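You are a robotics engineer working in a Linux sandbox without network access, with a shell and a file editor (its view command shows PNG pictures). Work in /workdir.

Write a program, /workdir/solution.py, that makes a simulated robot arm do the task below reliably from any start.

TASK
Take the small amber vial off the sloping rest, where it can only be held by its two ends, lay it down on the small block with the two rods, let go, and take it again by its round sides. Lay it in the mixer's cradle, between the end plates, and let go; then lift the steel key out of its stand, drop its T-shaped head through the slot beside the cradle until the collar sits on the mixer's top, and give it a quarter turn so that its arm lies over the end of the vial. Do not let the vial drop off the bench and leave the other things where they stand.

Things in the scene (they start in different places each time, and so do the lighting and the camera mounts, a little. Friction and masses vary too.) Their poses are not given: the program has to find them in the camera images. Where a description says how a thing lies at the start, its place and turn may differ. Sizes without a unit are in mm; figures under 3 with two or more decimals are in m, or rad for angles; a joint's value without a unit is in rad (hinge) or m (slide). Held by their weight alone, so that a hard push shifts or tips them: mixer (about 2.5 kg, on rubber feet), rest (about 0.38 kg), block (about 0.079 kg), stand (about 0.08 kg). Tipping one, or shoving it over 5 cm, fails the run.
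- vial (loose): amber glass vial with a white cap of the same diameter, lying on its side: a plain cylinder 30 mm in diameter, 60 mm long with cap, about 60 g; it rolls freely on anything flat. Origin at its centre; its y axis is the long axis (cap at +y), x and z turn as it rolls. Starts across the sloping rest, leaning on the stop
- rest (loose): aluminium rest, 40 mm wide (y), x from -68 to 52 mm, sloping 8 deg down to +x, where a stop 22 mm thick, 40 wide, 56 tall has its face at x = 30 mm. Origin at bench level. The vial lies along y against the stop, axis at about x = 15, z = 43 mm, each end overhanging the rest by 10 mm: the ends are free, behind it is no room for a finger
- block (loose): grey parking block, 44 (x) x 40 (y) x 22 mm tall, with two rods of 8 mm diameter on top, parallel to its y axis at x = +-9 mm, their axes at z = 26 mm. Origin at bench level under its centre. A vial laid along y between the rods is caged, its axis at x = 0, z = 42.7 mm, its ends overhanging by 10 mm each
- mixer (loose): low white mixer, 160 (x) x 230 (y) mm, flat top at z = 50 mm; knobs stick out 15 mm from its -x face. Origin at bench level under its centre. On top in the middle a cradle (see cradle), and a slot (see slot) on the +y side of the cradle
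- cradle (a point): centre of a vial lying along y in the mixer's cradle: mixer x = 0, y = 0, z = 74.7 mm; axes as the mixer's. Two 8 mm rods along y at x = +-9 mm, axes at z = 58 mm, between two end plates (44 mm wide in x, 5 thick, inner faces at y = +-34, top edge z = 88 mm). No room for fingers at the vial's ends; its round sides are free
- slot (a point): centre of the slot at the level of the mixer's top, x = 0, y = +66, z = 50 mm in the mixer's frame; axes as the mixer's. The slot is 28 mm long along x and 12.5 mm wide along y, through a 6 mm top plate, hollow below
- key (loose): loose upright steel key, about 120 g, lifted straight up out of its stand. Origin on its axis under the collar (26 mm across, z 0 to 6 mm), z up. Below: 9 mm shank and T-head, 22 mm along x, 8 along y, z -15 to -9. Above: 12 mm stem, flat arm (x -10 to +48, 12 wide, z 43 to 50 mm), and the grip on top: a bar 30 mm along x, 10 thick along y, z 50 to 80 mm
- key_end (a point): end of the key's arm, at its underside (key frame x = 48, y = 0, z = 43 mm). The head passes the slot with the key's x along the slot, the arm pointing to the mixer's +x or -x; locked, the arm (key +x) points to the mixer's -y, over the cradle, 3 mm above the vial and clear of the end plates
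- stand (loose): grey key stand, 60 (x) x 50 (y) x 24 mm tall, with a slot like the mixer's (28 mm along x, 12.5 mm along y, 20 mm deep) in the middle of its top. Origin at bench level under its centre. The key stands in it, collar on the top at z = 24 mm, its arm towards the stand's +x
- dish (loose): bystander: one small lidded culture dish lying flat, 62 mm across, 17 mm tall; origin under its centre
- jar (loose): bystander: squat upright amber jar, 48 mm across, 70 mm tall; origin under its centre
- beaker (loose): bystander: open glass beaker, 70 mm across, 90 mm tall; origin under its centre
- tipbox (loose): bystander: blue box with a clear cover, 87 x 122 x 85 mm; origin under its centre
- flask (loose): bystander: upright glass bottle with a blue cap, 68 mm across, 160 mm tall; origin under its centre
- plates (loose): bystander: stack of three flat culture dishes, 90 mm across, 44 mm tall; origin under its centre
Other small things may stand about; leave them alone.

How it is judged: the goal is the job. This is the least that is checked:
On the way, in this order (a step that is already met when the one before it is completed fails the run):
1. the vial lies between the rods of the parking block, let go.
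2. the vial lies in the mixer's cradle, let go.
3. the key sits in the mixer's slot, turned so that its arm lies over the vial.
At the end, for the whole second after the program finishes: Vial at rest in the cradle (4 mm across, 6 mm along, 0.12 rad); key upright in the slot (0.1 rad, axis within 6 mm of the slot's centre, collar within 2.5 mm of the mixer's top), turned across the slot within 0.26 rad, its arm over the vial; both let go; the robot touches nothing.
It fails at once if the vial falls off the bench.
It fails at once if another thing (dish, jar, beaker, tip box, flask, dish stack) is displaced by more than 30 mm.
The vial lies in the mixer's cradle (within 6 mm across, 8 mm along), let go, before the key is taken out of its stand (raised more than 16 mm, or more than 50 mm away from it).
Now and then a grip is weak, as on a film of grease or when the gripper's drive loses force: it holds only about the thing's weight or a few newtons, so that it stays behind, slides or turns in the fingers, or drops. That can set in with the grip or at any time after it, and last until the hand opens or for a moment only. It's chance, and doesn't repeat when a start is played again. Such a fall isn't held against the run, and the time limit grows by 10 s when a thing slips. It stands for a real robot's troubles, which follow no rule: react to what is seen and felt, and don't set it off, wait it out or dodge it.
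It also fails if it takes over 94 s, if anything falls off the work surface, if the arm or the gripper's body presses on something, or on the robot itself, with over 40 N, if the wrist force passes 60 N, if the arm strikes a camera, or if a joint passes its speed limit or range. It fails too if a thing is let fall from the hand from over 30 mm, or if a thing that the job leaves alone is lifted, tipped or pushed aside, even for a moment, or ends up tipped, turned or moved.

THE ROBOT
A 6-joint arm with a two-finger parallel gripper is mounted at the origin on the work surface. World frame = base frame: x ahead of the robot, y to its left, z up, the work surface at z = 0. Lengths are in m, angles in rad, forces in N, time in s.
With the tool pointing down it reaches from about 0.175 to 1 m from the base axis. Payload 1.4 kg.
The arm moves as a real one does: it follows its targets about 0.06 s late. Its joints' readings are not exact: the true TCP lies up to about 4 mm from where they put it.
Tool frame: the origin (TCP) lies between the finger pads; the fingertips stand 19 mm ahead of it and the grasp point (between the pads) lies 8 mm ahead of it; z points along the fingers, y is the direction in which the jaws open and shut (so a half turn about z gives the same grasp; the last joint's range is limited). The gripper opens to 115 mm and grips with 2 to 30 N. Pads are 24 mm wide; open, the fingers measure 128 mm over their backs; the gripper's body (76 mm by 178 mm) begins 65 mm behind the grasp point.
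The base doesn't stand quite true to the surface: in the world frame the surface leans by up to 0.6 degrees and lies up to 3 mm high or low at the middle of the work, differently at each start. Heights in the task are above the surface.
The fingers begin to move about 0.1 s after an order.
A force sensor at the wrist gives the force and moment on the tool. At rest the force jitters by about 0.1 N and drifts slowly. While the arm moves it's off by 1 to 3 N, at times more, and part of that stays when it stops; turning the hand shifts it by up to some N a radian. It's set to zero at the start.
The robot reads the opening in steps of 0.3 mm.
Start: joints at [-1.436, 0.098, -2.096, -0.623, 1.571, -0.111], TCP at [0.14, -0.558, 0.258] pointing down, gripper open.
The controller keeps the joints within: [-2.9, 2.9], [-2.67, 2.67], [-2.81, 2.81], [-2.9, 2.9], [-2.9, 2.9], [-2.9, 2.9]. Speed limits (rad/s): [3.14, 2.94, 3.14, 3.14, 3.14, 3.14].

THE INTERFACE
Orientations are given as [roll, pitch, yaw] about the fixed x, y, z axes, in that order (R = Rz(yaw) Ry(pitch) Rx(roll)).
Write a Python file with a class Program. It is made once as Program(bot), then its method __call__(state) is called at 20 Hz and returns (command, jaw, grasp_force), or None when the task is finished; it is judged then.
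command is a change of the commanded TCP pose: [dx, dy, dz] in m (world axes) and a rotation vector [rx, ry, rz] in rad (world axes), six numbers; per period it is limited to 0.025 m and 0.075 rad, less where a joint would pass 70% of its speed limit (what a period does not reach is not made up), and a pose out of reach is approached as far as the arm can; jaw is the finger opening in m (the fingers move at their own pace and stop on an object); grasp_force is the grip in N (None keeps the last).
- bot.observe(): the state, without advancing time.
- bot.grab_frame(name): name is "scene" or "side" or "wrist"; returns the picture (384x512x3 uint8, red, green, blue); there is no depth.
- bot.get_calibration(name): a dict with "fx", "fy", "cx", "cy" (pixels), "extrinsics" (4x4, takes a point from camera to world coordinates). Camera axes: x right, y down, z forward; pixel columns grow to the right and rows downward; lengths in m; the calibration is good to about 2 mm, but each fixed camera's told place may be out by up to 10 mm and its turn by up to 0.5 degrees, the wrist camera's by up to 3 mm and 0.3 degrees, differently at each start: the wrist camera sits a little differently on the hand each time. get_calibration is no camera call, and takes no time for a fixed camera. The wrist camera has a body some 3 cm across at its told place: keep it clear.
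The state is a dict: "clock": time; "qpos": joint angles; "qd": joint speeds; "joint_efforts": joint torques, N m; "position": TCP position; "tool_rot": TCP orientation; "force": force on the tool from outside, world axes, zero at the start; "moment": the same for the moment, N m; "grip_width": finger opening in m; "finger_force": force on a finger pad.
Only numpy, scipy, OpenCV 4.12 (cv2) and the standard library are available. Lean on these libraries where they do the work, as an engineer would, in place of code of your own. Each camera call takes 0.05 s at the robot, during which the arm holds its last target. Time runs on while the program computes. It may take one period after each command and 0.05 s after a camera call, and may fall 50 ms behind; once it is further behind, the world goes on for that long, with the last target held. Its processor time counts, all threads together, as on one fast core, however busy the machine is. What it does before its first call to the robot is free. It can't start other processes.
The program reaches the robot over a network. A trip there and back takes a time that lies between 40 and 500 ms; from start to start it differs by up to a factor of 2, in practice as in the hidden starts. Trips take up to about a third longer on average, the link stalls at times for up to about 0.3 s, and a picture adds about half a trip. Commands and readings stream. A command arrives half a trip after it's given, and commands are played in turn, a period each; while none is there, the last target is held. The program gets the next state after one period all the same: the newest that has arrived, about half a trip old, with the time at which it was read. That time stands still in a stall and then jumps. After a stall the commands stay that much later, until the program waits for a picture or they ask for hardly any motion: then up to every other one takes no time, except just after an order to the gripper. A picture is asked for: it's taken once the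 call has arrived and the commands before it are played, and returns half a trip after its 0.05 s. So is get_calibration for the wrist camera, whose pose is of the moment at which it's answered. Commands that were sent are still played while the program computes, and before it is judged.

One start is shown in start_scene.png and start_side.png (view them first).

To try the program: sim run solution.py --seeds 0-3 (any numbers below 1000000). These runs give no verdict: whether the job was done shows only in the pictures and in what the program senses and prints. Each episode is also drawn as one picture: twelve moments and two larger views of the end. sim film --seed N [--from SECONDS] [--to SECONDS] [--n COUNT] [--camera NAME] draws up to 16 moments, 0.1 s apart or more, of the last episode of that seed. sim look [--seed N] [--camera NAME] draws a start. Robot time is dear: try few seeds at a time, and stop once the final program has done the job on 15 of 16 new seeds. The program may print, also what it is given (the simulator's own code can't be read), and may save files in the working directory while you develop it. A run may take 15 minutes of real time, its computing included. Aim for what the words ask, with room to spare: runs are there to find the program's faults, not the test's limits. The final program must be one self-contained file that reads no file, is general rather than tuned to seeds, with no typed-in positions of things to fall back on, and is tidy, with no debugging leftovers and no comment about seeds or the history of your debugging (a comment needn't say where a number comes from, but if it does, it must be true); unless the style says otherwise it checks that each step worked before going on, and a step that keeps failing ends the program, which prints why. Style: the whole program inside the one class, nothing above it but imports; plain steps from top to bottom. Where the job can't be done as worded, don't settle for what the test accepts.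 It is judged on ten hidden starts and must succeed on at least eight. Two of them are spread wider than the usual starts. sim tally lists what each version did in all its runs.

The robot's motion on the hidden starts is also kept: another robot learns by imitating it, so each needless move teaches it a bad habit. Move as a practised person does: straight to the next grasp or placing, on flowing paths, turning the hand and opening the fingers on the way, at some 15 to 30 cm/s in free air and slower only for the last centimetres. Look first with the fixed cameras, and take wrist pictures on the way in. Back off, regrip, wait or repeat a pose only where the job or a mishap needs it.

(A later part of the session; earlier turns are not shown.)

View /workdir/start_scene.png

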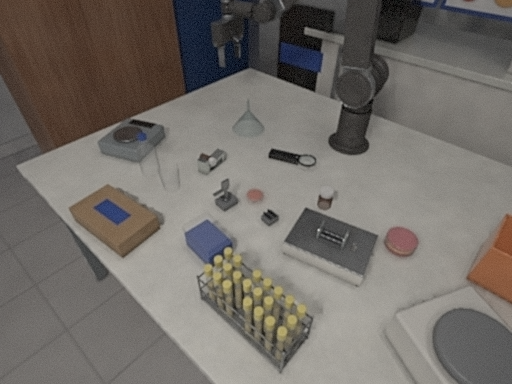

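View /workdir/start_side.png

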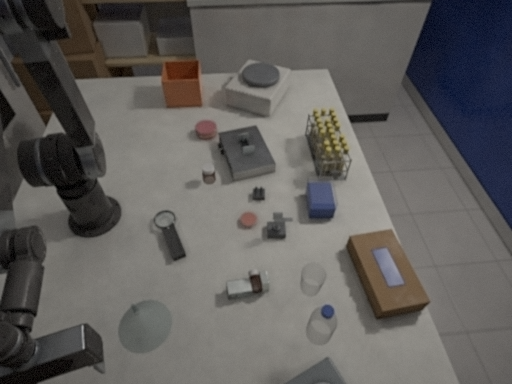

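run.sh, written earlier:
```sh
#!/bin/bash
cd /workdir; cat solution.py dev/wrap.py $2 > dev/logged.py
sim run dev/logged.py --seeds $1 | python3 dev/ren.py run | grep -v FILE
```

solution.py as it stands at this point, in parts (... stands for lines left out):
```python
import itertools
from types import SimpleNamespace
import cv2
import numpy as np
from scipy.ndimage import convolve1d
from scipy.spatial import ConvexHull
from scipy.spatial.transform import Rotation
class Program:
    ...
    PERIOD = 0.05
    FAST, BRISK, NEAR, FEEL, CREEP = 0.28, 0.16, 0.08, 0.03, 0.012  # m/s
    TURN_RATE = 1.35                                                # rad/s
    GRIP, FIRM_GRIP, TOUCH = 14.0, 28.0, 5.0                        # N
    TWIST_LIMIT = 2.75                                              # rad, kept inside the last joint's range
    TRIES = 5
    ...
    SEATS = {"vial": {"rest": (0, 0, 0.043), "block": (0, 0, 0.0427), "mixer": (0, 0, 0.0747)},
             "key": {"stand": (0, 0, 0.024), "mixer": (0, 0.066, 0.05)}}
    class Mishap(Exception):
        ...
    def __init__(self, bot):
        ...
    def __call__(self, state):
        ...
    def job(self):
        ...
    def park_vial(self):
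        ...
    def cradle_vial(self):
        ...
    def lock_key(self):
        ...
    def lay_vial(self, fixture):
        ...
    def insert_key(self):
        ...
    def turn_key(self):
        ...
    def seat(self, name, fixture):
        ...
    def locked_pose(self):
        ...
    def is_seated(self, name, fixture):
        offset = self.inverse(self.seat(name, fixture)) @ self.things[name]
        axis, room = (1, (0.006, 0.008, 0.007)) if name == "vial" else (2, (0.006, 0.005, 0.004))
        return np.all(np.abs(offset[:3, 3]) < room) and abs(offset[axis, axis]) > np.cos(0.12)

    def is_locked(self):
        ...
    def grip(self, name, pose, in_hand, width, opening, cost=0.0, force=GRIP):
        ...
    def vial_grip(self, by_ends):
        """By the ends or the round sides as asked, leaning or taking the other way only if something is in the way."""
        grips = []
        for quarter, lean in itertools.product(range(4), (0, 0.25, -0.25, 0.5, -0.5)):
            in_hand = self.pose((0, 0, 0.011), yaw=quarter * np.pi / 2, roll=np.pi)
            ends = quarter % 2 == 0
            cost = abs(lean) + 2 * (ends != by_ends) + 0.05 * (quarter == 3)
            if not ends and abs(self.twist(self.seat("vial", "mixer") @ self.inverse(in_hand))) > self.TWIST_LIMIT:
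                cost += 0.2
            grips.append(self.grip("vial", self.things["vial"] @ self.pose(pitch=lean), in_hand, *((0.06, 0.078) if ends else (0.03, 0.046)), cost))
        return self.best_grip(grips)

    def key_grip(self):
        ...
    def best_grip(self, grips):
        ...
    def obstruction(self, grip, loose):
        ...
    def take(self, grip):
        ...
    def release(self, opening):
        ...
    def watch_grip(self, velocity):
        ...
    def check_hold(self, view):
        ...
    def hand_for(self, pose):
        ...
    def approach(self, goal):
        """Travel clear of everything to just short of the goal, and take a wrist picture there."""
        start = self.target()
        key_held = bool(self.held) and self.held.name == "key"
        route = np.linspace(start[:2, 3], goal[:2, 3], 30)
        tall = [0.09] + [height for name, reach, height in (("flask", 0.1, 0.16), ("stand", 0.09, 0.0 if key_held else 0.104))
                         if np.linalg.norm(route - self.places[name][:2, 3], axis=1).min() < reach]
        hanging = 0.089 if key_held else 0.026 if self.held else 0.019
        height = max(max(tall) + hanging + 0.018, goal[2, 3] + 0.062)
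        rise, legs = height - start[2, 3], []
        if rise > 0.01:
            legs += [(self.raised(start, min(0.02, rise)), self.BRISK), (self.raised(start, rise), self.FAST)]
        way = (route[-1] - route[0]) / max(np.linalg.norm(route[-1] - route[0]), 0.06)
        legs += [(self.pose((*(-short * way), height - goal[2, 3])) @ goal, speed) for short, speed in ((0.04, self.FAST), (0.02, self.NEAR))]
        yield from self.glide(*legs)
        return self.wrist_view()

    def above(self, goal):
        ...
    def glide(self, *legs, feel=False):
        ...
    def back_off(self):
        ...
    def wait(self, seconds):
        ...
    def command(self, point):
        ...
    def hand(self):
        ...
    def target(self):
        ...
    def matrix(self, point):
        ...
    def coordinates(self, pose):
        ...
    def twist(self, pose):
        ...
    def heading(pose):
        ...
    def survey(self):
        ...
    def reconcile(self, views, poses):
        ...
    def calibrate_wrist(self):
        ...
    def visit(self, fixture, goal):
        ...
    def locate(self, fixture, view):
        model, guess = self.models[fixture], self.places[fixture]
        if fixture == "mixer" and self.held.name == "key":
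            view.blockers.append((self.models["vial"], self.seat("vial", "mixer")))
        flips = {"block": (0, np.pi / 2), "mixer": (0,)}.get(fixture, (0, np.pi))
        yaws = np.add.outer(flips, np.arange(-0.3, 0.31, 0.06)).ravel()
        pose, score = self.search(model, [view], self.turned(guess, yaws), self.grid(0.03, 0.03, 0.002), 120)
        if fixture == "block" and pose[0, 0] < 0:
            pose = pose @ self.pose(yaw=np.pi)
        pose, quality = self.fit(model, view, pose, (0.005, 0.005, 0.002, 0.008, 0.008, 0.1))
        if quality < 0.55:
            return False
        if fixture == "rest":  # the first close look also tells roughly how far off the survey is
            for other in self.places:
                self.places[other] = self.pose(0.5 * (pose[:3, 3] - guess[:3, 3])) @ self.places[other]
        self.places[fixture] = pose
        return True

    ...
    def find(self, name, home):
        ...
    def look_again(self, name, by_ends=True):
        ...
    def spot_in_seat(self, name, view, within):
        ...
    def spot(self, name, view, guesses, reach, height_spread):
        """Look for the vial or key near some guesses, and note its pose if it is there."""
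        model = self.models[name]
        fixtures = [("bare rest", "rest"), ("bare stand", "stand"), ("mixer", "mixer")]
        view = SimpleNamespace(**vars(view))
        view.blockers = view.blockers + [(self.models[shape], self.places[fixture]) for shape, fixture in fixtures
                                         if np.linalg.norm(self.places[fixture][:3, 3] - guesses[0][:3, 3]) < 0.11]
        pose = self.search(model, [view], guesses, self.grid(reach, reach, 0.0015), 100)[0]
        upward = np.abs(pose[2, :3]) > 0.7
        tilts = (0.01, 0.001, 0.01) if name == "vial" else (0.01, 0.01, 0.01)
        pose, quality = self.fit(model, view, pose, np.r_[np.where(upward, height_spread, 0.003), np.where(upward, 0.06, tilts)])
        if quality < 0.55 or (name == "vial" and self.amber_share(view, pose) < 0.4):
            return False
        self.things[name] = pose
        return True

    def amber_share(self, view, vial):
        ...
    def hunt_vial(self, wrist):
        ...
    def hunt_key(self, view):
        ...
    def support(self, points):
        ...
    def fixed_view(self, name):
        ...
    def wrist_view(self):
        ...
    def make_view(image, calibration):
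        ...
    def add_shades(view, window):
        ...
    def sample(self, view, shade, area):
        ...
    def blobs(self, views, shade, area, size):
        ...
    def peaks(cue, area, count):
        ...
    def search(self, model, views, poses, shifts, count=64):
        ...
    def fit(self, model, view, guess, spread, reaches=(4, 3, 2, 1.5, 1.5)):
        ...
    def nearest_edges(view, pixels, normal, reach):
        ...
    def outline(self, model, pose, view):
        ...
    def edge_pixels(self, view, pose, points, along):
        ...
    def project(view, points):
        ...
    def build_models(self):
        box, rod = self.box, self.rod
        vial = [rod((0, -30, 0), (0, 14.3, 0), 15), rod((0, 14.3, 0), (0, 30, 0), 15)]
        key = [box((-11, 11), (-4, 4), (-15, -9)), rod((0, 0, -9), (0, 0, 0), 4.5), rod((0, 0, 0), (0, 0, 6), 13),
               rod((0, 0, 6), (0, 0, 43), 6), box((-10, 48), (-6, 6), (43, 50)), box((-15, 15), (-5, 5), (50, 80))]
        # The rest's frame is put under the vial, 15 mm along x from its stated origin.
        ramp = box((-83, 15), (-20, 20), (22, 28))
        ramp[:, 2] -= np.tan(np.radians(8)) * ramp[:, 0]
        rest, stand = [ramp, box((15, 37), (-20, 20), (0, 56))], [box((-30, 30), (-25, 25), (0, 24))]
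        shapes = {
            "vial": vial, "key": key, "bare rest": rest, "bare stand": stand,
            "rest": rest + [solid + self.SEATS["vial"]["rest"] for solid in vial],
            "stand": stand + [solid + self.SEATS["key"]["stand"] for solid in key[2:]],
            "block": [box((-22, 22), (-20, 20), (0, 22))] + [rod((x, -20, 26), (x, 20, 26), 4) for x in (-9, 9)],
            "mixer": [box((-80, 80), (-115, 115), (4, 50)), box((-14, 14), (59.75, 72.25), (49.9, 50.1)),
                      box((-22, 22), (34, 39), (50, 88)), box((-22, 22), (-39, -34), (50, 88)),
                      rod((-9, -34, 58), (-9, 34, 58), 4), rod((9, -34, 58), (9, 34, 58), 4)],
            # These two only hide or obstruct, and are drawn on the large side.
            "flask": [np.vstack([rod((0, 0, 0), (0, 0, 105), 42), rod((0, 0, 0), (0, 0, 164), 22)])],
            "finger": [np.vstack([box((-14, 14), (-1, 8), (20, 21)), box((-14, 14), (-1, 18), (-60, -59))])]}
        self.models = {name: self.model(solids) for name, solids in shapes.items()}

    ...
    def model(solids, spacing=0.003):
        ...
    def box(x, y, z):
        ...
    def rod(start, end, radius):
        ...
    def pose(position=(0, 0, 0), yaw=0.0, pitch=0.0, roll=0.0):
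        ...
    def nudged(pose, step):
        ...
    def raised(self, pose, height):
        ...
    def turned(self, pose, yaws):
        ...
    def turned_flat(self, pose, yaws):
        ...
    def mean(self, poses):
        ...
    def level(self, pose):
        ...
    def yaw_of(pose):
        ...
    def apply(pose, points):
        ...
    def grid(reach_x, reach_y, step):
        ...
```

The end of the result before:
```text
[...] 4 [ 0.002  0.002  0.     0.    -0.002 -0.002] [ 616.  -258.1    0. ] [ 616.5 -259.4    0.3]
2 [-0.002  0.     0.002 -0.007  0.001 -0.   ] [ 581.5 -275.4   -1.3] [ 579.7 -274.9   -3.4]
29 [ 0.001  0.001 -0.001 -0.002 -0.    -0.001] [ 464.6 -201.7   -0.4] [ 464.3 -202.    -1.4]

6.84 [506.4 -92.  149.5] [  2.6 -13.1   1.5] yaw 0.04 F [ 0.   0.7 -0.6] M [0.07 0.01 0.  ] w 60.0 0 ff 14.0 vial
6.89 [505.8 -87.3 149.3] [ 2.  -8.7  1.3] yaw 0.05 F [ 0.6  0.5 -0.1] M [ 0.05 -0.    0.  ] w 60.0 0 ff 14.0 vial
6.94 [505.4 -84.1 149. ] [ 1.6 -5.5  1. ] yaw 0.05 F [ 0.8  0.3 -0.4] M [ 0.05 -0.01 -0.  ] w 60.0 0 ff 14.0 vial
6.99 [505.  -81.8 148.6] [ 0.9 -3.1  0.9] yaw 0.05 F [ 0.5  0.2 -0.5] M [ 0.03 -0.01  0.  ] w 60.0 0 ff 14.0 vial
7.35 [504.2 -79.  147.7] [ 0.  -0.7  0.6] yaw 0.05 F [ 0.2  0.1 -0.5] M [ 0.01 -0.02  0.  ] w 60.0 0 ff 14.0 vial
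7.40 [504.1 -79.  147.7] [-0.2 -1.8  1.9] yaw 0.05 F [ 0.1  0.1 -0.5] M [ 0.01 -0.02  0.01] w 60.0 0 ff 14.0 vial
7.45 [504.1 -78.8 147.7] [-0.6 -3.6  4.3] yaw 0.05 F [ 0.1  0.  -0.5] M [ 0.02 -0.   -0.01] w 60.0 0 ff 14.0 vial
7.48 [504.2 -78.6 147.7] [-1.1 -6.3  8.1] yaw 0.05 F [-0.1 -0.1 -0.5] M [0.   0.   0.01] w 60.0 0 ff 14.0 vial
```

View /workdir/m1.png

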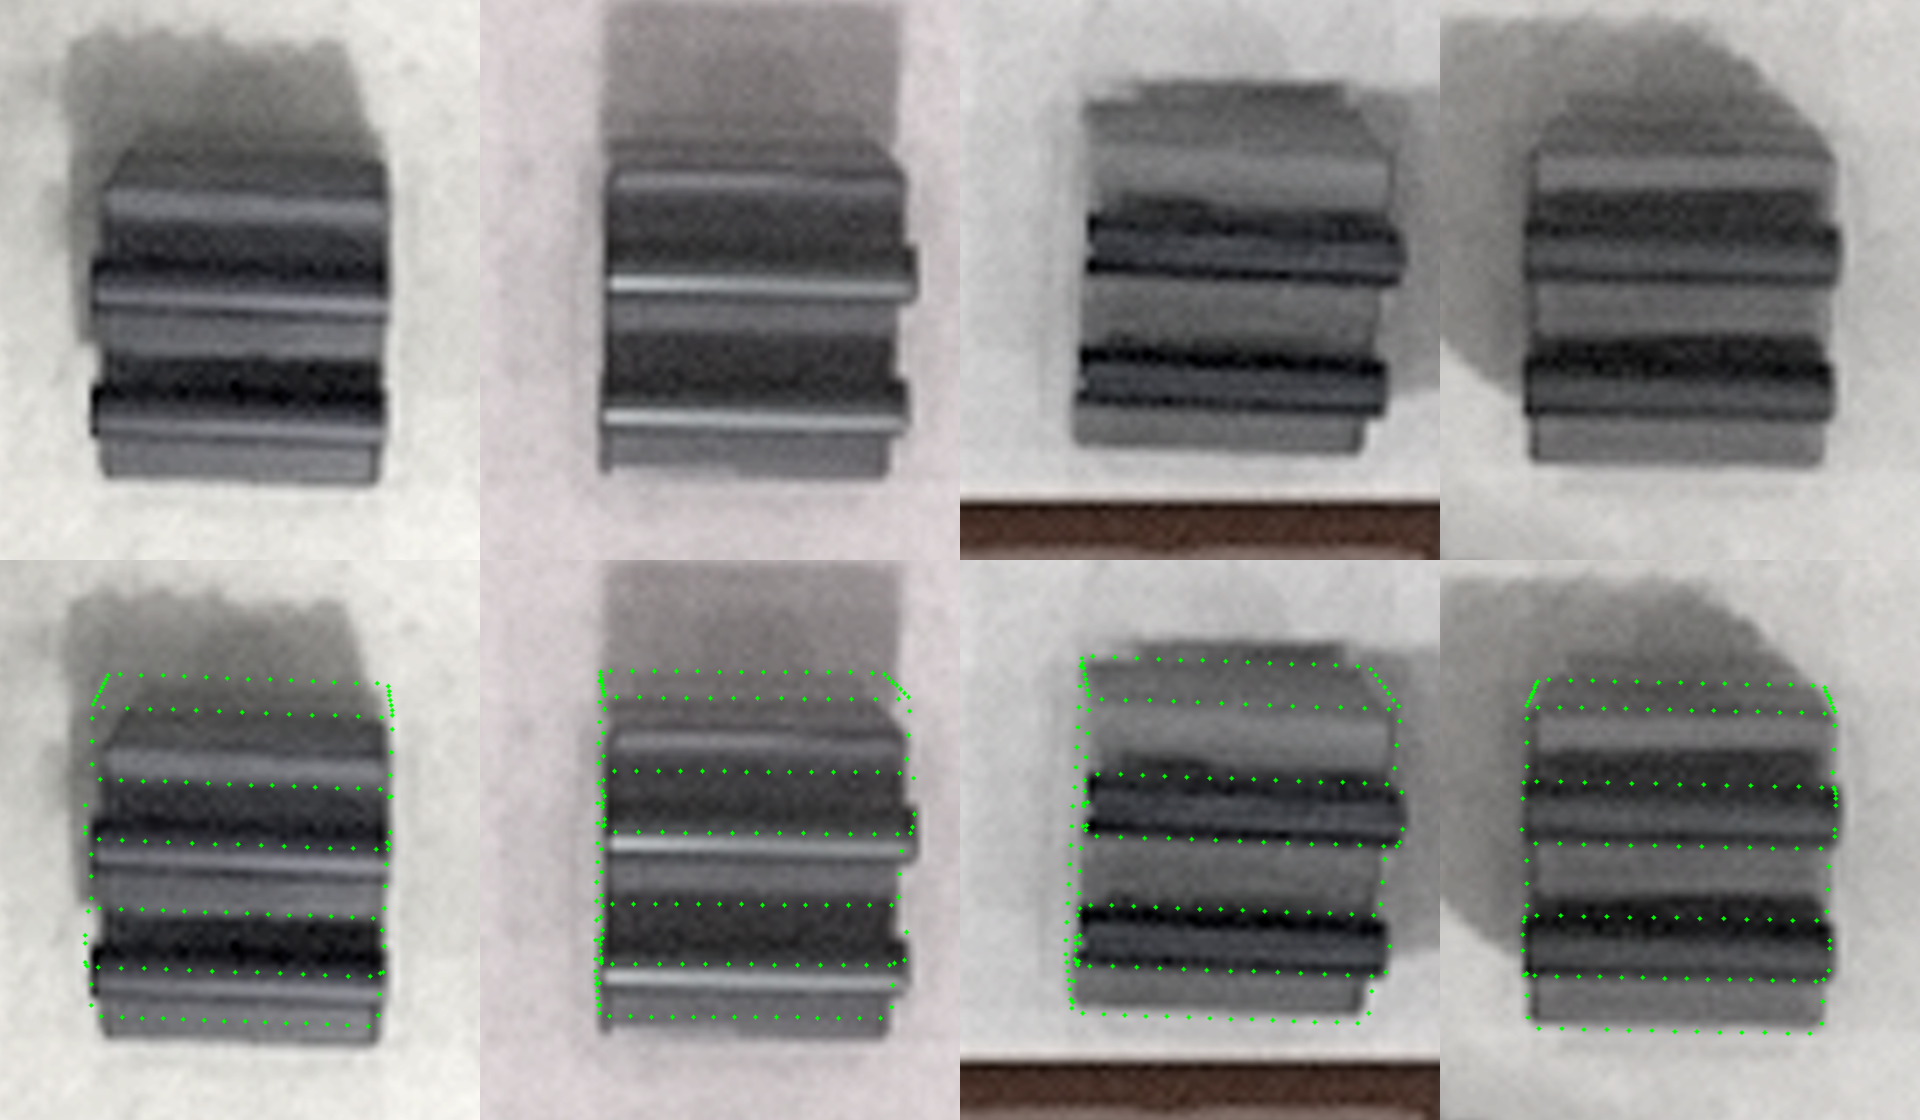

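```bash
cd /workdir; cat > dev/t12.py <<'E'
import sys;sys.path.insert(0,'.')
import pickle,cv2,glob,numpy as np
from solution import Program
from types import SimpleNamespace as NS
np.set_printoptions(suppress=True,linewidth=200)
V=Program.__new__(Program);V.build_models()
body=V.model([V.box((-22,22),(-20,20),(0,22))],.002)
for f in sorted(glob.glob('data/run_*.pkl')):
    rec=pickle.load(open(f,'rb'))
    k=[i for i,x in enumerate(rec['fits']) if x[0]=='block']
    if not k or len(rec['fits'])<=k[0]+1: continue
    nm,j,pose,lens,bl,guess,(P,q)=rec['fits'][k[0]]
    vial=rec['fits'][k[0]+1][-1][0]
    v=V.make_view(rec['pics'][j][1],dict(rec['cal']['wrist'],extrinsics=pose));v.blockers=[(V.models.get(m),p) for m,p in bl]
    G,sc=V.search(body,[v],V.turned(guess,(-.04,0,.04)),V.grid(.007,.007,.001),100)
    B,qb=V.fit(body,v,G,(.005,.005,.002,.008,.008,.1),(2,1.5,1.5))
    o=lambda A:((np.linalg.inv(A)@vial)[:3,3]*1000-(0,0,42.7)).round(1)
    print(f,o(P),round(q,2),o(B),round(qb,2),round(np.degrees(V.yaw_of(np.linalg.inv(B)@vial)),1))
E
python3 dev/t12.py
```

```text
data/run_0.pkl [ 0.3 -0.4  1.3] 0.86 [ 0.5 -0.4 -0.6] 0.84 0.3
data/run_1.pkl [ 0.2 -0.9  1.2] 0.77 [ 0.2 -0.8  2.1] 0.78 0.2
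data/run_11.pkl [-5.8  0.5  0.4] 0.73 [-0.5  0.7  0.6] 0.75 -1.8
data/run_13.pkl [ 0.8 -2.1  2.4] 0.88 [ 0.4 -2.   1.6] 0.81 -0.4
data/run_14.pkl [ 1.3 -0.5  2.4] 0.85 [ 1.5 -0.4  2.7] 0.8 0.3
data/run_2.pkl [-0.3 -0.8  0.8] 0.77 [-3.5 -0.7 -2.8] 0.7 -2.3
data/run_29.pkl [ 0.4 -0.9  3.6] 0.75 [ 0.5 -0.7  4.2] 0.76 0.2
data/run_3.pkl [0.4 0.5 0.8] 0.83 [0.3 0.4 1. ] 0.71 -0.7
data/run_4.pkl [-0.9 -0.6  3. ] 0.72 [ 3.4 -0.4  5.4] 0.82 -0.1
data/run_5.pkl [-2.1 -0.4  0. ] 0.77 [-5.7 -0.3  1.9] 0.65 -1.5
data/run_7.pkl [0.9 1.  1.8] 0.79 [5.9 5.3 2.9] 0.54 -1.7
```

```bash
cd /workdir; cat >> dev/t12.py <<'E'
    a=cv2.convertScaleAbs(cv2.resize(v.image[:,:,::-1],None,fx=5,fy=5,interpolation=cv2.INTER_CUBIC),alpha=1.6)
    for A,c in((P,(0,255,0)),(B,(0,0,255))):
        px=(V.project(v,V.apply(A,V.outline(body,A,v)[0]))+.5)*5-.5
        for u,w in px[::2]: cv2.circle(a,(int(u),int(w)),1,c,-1)
    a=cv2.getRectSubPix(a,(400,440),tuple(px.mean(0)));cv2.putText(a,f[9:-4],(5,25),0,.8,(0,0,255),2);out.append(a)
while len(out)%4: out.append(out[0]*0)
cv2.imwrite('m1.png',np.vstack([np.hstack(out[i:i+4]) for i in range(0,len(out),4)]))
E
sed -i 's/^body=/out=[];body=/' dev/t12.py; python3 dev/t12.py >/dev/null
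```

View /workdir/m1.png

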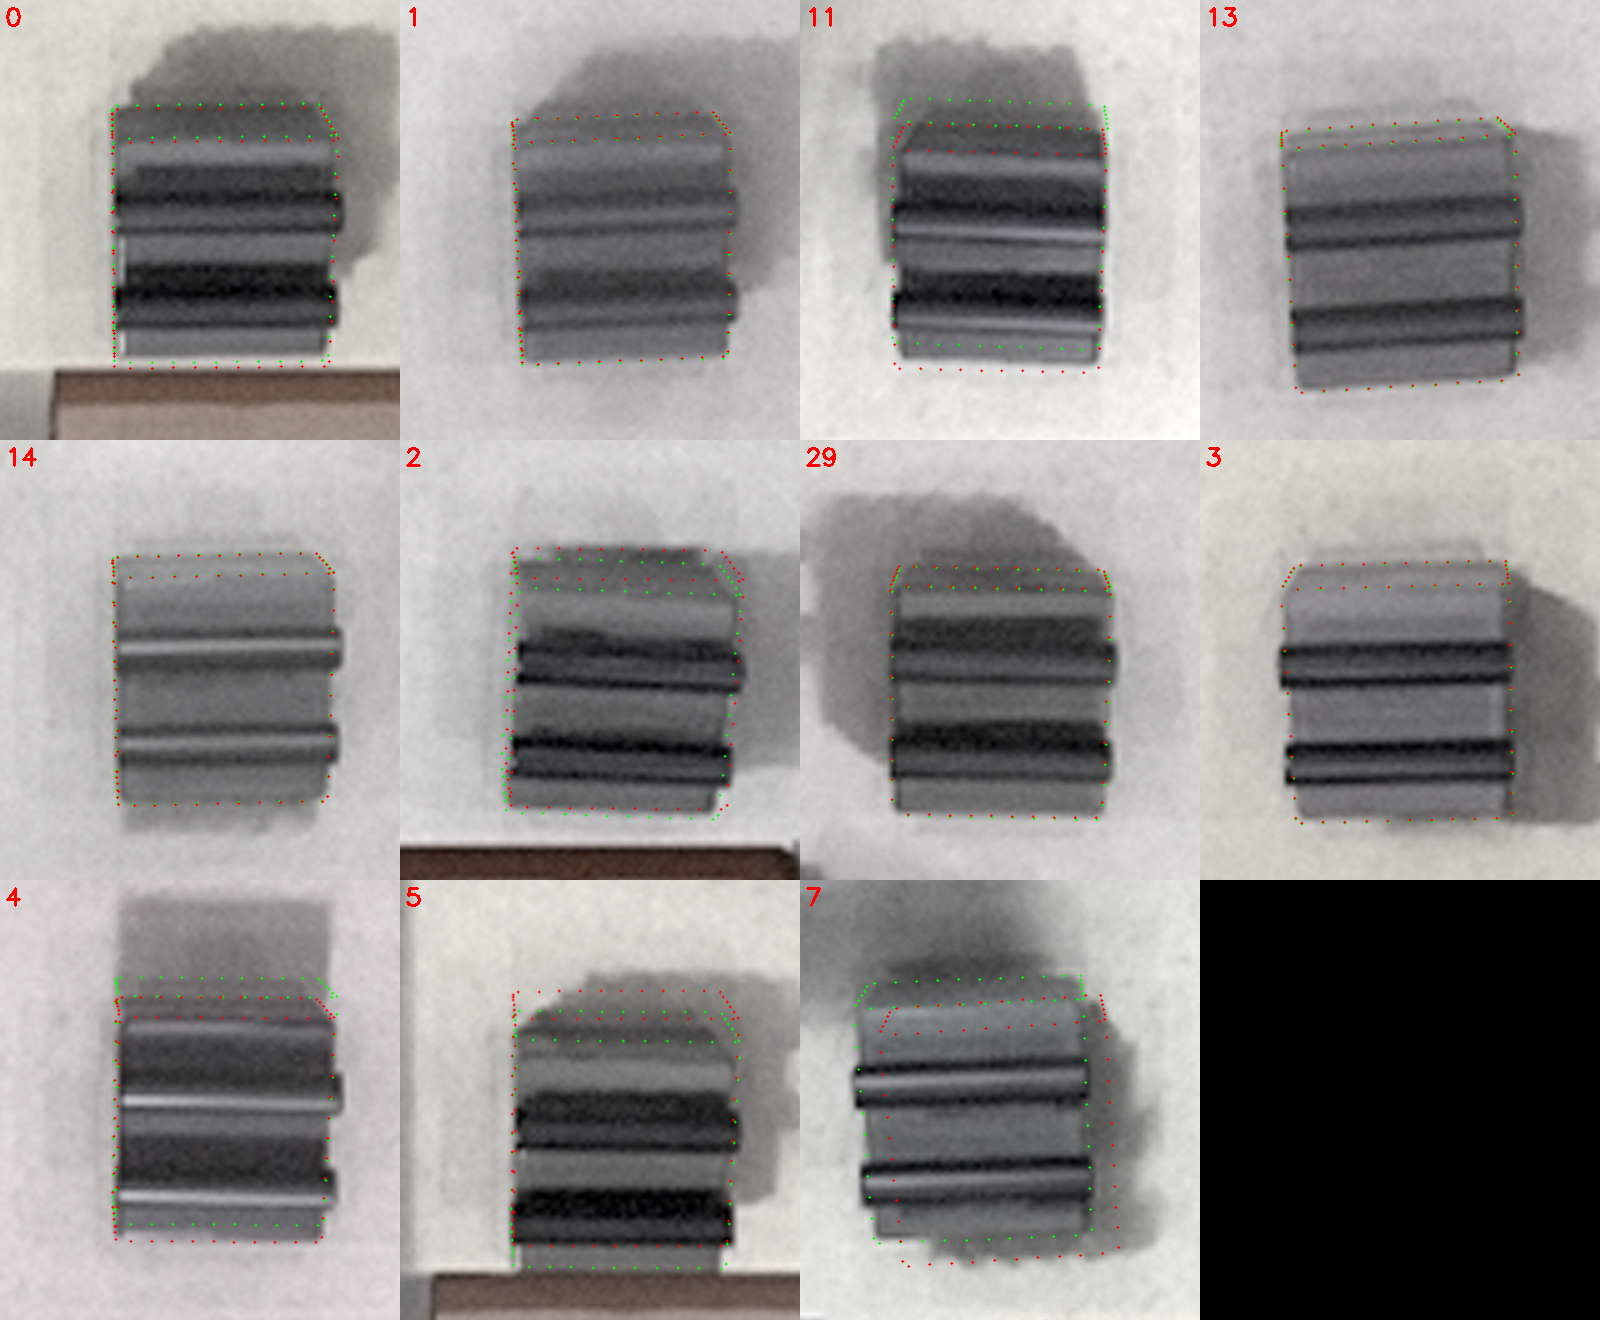

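```bash
cd /workdir; cat > dev/t12.py <<'E'
import sys;sys.path.insert(0,'.')
import pickle,cv2,glob,numpy as np
from solution import Program
np.set_printoptions(suppress=True,linewidth=250)
V=Program.__new__(Program);V.build_models()
rods=[V.rod((x,-20,26),(x,20,26),4) for x in(-9,9)]
def M(k,sh=0,top=0): return V.model([V.box((-22+sh,22-sh),(-20+sh,20-sh),(0,22))]*k+[V.box((-22+sh,22-sh),(-20+sh,20-sh),(21.9,22))]*top+rods)
ms=[M(1),M(2),M(3),M(2,.5),M(1,.5,1),M(1,.5,2)]
for f in sorted(glob.glob('data/run_*.pkl')):
    rec=pickle.load(open(f,'rb'))
    k=[i for i,x in enumerate(rec['fits']) if x[0]=='block']
    if not k or len(rec['fits'])<=k[0]+1: continue
    nm,j,pose,lens,bl,guess,(P,q)=rec['fits'][k[0]]
    vial=rec['fits'][k[0]+1][-1][0]
    v=V.make_view(rec['pics'][j][1],dict(rec['cal']['wrist'],extrinsics=pose));v.blockers=[(V.models.get(m),p) for m,p in bl]
    r=[]
    for m in ms:
        G,sc=V.search(m,[v],V.turned(guess,(-.04,0,.04)),V.grid(.008,.008,.001),200)
        B,qb=V.fit(m,v,G,(.005,.005,.002,.008,.008,.1),(2,1.5,1.5))
        r.append(((np.linalg.inv(B)@vial)[:3,3]*1000-(0,0,42.7)).round(1)[::2])
    print('%-16s'%f,*['%5.1f %4.1f |'%tuple(x) for x in r])
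E
python3 dev/t12.py
```

```text
data/run_0.pkl     0.3  1.3 |   0.4  1.3 |   0.5  1.2 |   0.0  1.0 |   0.1  1.0 |   0.3  1.6 |
data/run_1.pkl     0.2  1.2 |   0.5  2.1 |   0.7  2.9 |  -0.3 -0.3 |  -0.2 -0.3 |  -0.1  0.1 |
data/run_11.pkl   -5.8  0.4 |  -0.2  2.0 |   0.1  2.9 |  -1.0  1.1 |  -0.6  0.9 |  -0.3  1.8 |
data/run_13.pkl    0.6  1.4 |   0.7  2.0 |   0.8  2.5 |   0.2 -0.0 |   0.0 -0.4 |  -0.2 -0.7 |
data/run_14.pkl    1.2  2.4 |   1.4  2.5 |   1.5  2.9 |   0.7  0.4 |   0.7  0.4 |   0.7  0.1 |
data/run_2.pkl    -0.2  0.9 |   0.4  2.6 |   0.9  3.7 |  -0.1  1.1 |  -0.1  1.1 |   0.2  1.7 |
data/run_29.pkl    0.4  3.6 |   0.2  4.6 |  -0.1  5.6 |   0.6  2.9 |   0.3  3.4 |   0.1  3.8 |
data/run_3.pkl     0.4  0.8 |   0.5  0.9 |   0.5  1.0 |   0.3  0.3 |   0.3  0.4 |   0.3  0.7 |
data/run_4.pkl    -0.9  3.0 |   3.3  5.7 |   3.5  6.4 |   2.6  3.0 |   2.5  2.8 |   2.7  3.1 |
data/run_5.pkl    -2.0  0.2 |  -2.2 -0.3 |   2.0  3.5 |   1.3  3.1 |   1.5  3.2 |   1.8  4.2 |
data/run_7.pkl     0.9  1.7 |   0.9  1.9 |   0.9  2.2 |   0.4  0.5 |   0.3  0.4 |   0.2  0.7 |
```

```bash
cd /workdir; python3 - <<'E'
s=open('solution.py').read()
def rep(a,b):
    global s
    assert s.count(a)==1,a
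    s=s.replace(a,b)
rep("""            "block": [box((-22, 22), (-20, 20), (0, 22))] + [rod""","""            # The block's top counts twice, since shadows can pass for its rods; its edges are rounded off by about 0.5 mm.
            "block": [box((-21.5, 21.5), (-19.5, 19.5), (low, 22)) for low in (0, 21.9)] + [rod""")
rep("""        pose, score = self.search(model, [view], self.turned(guess, yaws), self.grid(0.03, 0.03, 0.002), 120)
""","""        pose = self.search(model, [view], self.turned(guess, yaws), self.grid(0.03, 0.03, 0.002), 120)[0]
        pose = self.search(model, [view], self.turned(pose, (-0.03, 0, 0.03)), self.grid(0.007, 0.007, 0.001), 200)[0]
""")
rep("""(0.005, 0.005, 0.002, 0.008, 0.008, 0.1))
        if quality < 0.55:""","""(0.005, 0.005, 0.002, 0.008, 0.008, 0.1), (2, 1.5, 1.5) if fixture == "block" else (4, 3, 2, 1.5, 1.5))
        if quality < (0.6 if fixture == "block" else 0.5):""")
rep("if quality < 0.55 or (name","if quality < 0.5 or (name")
rep("+ 0.05 * (quarter == 3)","+ (0, 0, 0.2, 0.05)[quarter]")
rep("""        legs += [(self.pose((*(-short * way), height - goal[2, 3])) @ goal, speed) for short, speed in ((0.04, self.FAST), (0.02, self.NEAR))]
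""","""        look = self.pose((*(-0.02 * way), height - goal[2, 3])) @ goal
        # The camera looks past the hand on its +x side, so do not stop beyond the goal in that direction.
        look = look @ self.pose((min(0.02 * way @ goal[:2, 0] - 0.006, 0), 0, 0))
        legs += [(self.pose((*(-0.02 * way), 0)) @ look, self.FAST), (look, self.NEAR)]
""")
rep("(1, (0.006, 0.008, 0.007))","(1, (0.007, 0.008, 0.007))")
open('solution.py','w').write(s)
E
cat > dev/mk.sh <<'E'
#!/bin/bash
# usage: mk.sh nth_grip delay ticks gap
cat > dev/inj.py <<F
    _n = 0; _was = None; _t = 0; _done = 0
    def tamper(s, st, r):
        if r is None: return r
        if s.held is not None and s.held is not s._was: s._n += 1; s._t = st['clock']; s._w = s.held.width
        s._was = s.held
        if s._n == $1 and st['clock'] - s._t > $2 and s._done < $3:
            if not s._done: print('  %.2f INJECT' % st['clock'], st['position'].round(3))
            s._done += 1
            return r[0], s._w + $4, r[2]
        return r
F
E
chmod +x dev/mk.sh; dev/mk.sh 1 0.9 4 0.003; dev/run.sh 3,8,12 dev/inj.py
```

```text
seed 3: ran (44.38 s, 1.21 s of it while the program computed)
  peaks (forces smoothed over 0.04 s; joint_speed as a share of its limit): {'wrist_N': 29.88, 'joint_speed': 0.43}
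  printed:
      3.08 rest True q=0.72 [-3.1 -3.6 -3.7] [-0.2 -0.1 -0.3]
      3.08 spot vial True q=0.80 a=-1.00 at [ 509. -338.   39.] [-0.3  0.1 -0.2] [ 0.   0.  -0.5]
      3.08 take vial w=0.060 cost 0.00 ypr [-0.31 -0.   -0.  ]
      5.43 INJECT [ 0.537 -0.282  0.138]
    6.1 s, park_vial: the vial slipped out of the fingers
      6.77 spot vial False q=0.51 a=0.00 at [ 570. -207.   41.] [ 2.5  5.5 -0.2] [-0.  -0.   0.2]
      7.86 spot vial False q=0.36 a=0.00 at [ 516. -341.   39.] [ 7.7 -0.7  0. ] [  -0.     0.  -179.8]
      7.86 spot vial False q=0.62 a=0.00 at [ 569. -213.   41.] [ 1.1 -0.9  0.1] [   0.     0.  -179.8]
      9.55 spot vial True q=0.89 a=-1.00 at [ 590. -395.   12.] [-0.3 -0.6 -1.6] [0.1 0.  9.5]
      10.41 spot vial True q=0.87 a=-1.00 at [ 590. -395.   12.] [-0. -0. -0.] [ 0.1 -0.   0.1]
      10.41 take vial w=0.060 cost 0.04 ypr [0.16 0.   0.  ]
    13.2 s, park_vial: the grip on the vial is weak
      15.51 spot vial False q=0.49 a=0.00 at [ 504. -341.   39.] [-4.3 -4.2  0. ] [  0.    0.  179.7]
      15.51 spot vial False q=0.40 a=0.00 at [ 571. -212.   41.] [3.3 0.1 0.1] [-0.   0.   0.8]
      16.52 spot vial True q=0.90 a=-1.00 at [ 588. -401.   11.] [-0.3 -0.6 -2.6] [0.  0.  9.9]
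      17.37 spot vial True q=0.89 a=-1.00 at [ 587. -400.   10.] [-0.2  0.3 -0.1] [ 0.   0.  -0.3]
      17.37 take vial w=0.060 cost 0.41 ypr [-2.98 -0.   -0.  ]
      23.62 hold 0.87 0.87 [ 0.9 -0.1  0.5] [-0. -0.  0.]
      23.62 block True q=0.81 [ 1.3  4.4 -1.4] [0.  0.1 1.7]
      25.72 spot vial True q=0.84 a=-1.00 at [ 568. -208.   40.] [-1.2 -0.4 -0. ] [ 0.   0.  -0.4]
      25.72 take vial w=0.030 cost 0.13 ypr [-1.55  0.   -0.  ]
      30.40 hold 0.75 0.74 [ 0.   0.5 -0.2] [-0.2  0.  -0. ]
      30.40 mixer True q=0.78 [-1.2  6.7  1. ] [ 0.1 -0.4  0.6]
      31.91 spot vial True q=0.82 a=-1.00 at [551. 174.  74.] [-0.7 -0.1 -0.2] [ 0.  0. -0.]
      33.94 stand True q=0.76 [ 2.1  3.1 -1.8] [-0.2 -0.2  1. ]
      33.94 spot key True q=0.79 a=-1.00 at [461. -98.  20.] [-0.   0.2 -0.2] [-0.  -0.2  0.9]
      33.94 take key w=0.010 cost 0.00 ypr [-2.66  0.01  0.  ]
      38.68 hold 0.57 0.10 [-0.9 -0.2 -0.3] [ 0.   0.3 -0. ]
      38.68 mixer True q=0.80 [0.7 0.6 0.3] [ 0.1 -0.2  0. ]
      42.27 spot key True q=0.77 a=-1.00 at [550. 240.  49.] [ 0.4  0.4 -0.8] [ 0.2 -0.  11.4]
seed 8: ran (35.17 s, 0.89 s of it while the program computed)
  peaks (forces smoothed over 0.04 s; joint_speed as a share of its limit): {'wrist_N': 11.2, 'joint_speed': 0.43}
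  printed:
      4.05 rest True q=0.73 [-3.   7.3 -2.5] [-0.1 -0.2  1.2]
      4.05 spot vial True q=0.93 a=-1.00 at [ 618. -115.   41.] [-0.2  0.1  0. ] [ 0.1 -0.   0.5]
      4.05 take vial w=0.060 cost 0.00 ypr [-0.07 -0.   -0.  ]
      6.45 INJECT [ 0.596 -0.175  0.138]
    7.2 s, park_vial: the vial slipped out of the fingers
      7.78 spot vial False q=0.48 a=0.00 at [ 547. -329.   42.] [ 3.3 -2.5  0.1] [  -0.    -0.  -177.8]
      8.88 spot vial False q=0.34 a=0.00 at [ 619. -123.   40.] [ 1.4 -7.7 -0.2] [ 0.  -0.   1.6]
      8.88 spot vial False q=0.45 a=0.00 at [ 541. -327.   41.] [-2.8 -2.4 -0. ] [  0.    0.  178.3]
      10.30 spot vial True q=0.86 a=-1.00 at [ 558. -249.   14.] [ 0.1 -0.6  0.1] [-0.1 -0.   7.9]
      11.34 spot vial True q=0.86 a=-1.00 at [ 558. -248.   14.] [-0.2  0.1 -0.1] [-0.  -0.  -0.3]
      11.34 take vial w=0.060 cost 0.01 ypr [-0.26 -0.   -0.  ]
      14.33 hold 0.91 0.91 [-0.6 -0.2  1.5] [0. 0. 0.]
      14.33 block True q=0.83 [-6.7 -2.4 -0.8] [-0.  -0.2  2.8]
      15.98 spot vial True q=0.84 a=-1.00 at [ 538. -326.   43.] [-0.2  0.4  0. ] [ 0.1  0.  -0.7]
      15.98 take vial w=0.030 cost 0.08 ypr [ 1.31 -0.    0.  ]
      21.41 hold 0.80 0.80 [0.  0.4 0. ] [ 0.1 -0.   0. ]
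      21.41 mixer True q=0.79 [-1.3  7.7  1.9] [ 0.2 -0.3  0.3]
      23.01 spot vial True q=0.82 a=-1.00 at [523. 228.  76.] [-1.1 -0.4 -0.3] [ 0.3  0.  -0.2]
      25.45 stand True q=0.74 [-0.4  3.4 -0.5] [ 0.  -0.2 -1.3]
      25.45 spot key True q=0.73 a=-1.00 at [ 446. -100.   22.] [ 0.9 -0.  -0.2] [-0.2  0.2 -0.3]
      25.45 take key w=0.010 cost 0.00 ypr [-0.08 -0.   -0.  ]
      29.50 hold 0.74 0.77 [-0.4  0.   0.1] [-0.1  0.4  0. ]
      29.50 mixer True q=0.79 [ 0.  -1.   0.1] [-0.4 -0.   0.1]
      33.05 spot key True q=0.78 a=-1.00 at [515. 294.  49.] [-1.4  0.5 -1.5] [-0.3 -0.1 11.1]
seed 12: stopped at 13.88 s: the force at the wrist passed 60 N (13.88 s, 0.74 s of it while the program computed)
  peaks (forces smoothed over 0.04 s; joint_speed as a share of its limit): {'wrist_N': 66.83, 'joint_speed': 0.51}
  printed:
      3.96 rest True q=0.70 [ 4.5 -1.3  0.6] [ 0.3 -0.2  1.4]
      3.96 spot vial True q=0.96 a=-1.00 at [ 563. -145.   44.] [-0.2 -0.2 -0.1] [ 0.1 -0.   0.3]
      3.96 take vial w=0.060 cost 0.00 ypr [-0.67 -0.    0.01]
      6.26 INJECT [ 0.53  -0.163  0.138]
    7.0 s, park_vial: the vial slipped out of the fingers
      7.63 spot vial False q=0.39 a=0.00 at [ 478. -207.   43.] [ 4.6  2.8 -0.1] [-0.1 -0.  -1.9]
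      8.72 spot vial False q=0.32 a=0.00 at [ 569. -141.   43.] [ 1.7  6.9 -0.2] [ 0.1  0.  -1.1]
      8.72 spot vial False q=0.47 a=0.00 at [ 477. -214.   43.] [ 4.  -4.3 -0.1] [-0.  -0.  -4.7]
      11.63 spot vial True q=0.90 a=-1.00 at [528.  20.  13.] [-0.9  2.4 -1.9] [ 0.1  0.  10.8]
      12.59 spot vial True q=0.90 a=-1.00 at [528.  20.  13.] [-0.1  0.1 -0. ] [ 0.1  0.  -0.1]
      12.59 take vial w=0.030 cost 2.60 ypr [ 2.15  0.   -0.25]
seed 3 drawn, picture: /workdir/pics/film_51_3.png
seed 8 drawn, picture: /workdir/pics/film_51_8.png
seed 12 drawn, picture: /workdir/pics/film_51_12.png
3 run
```

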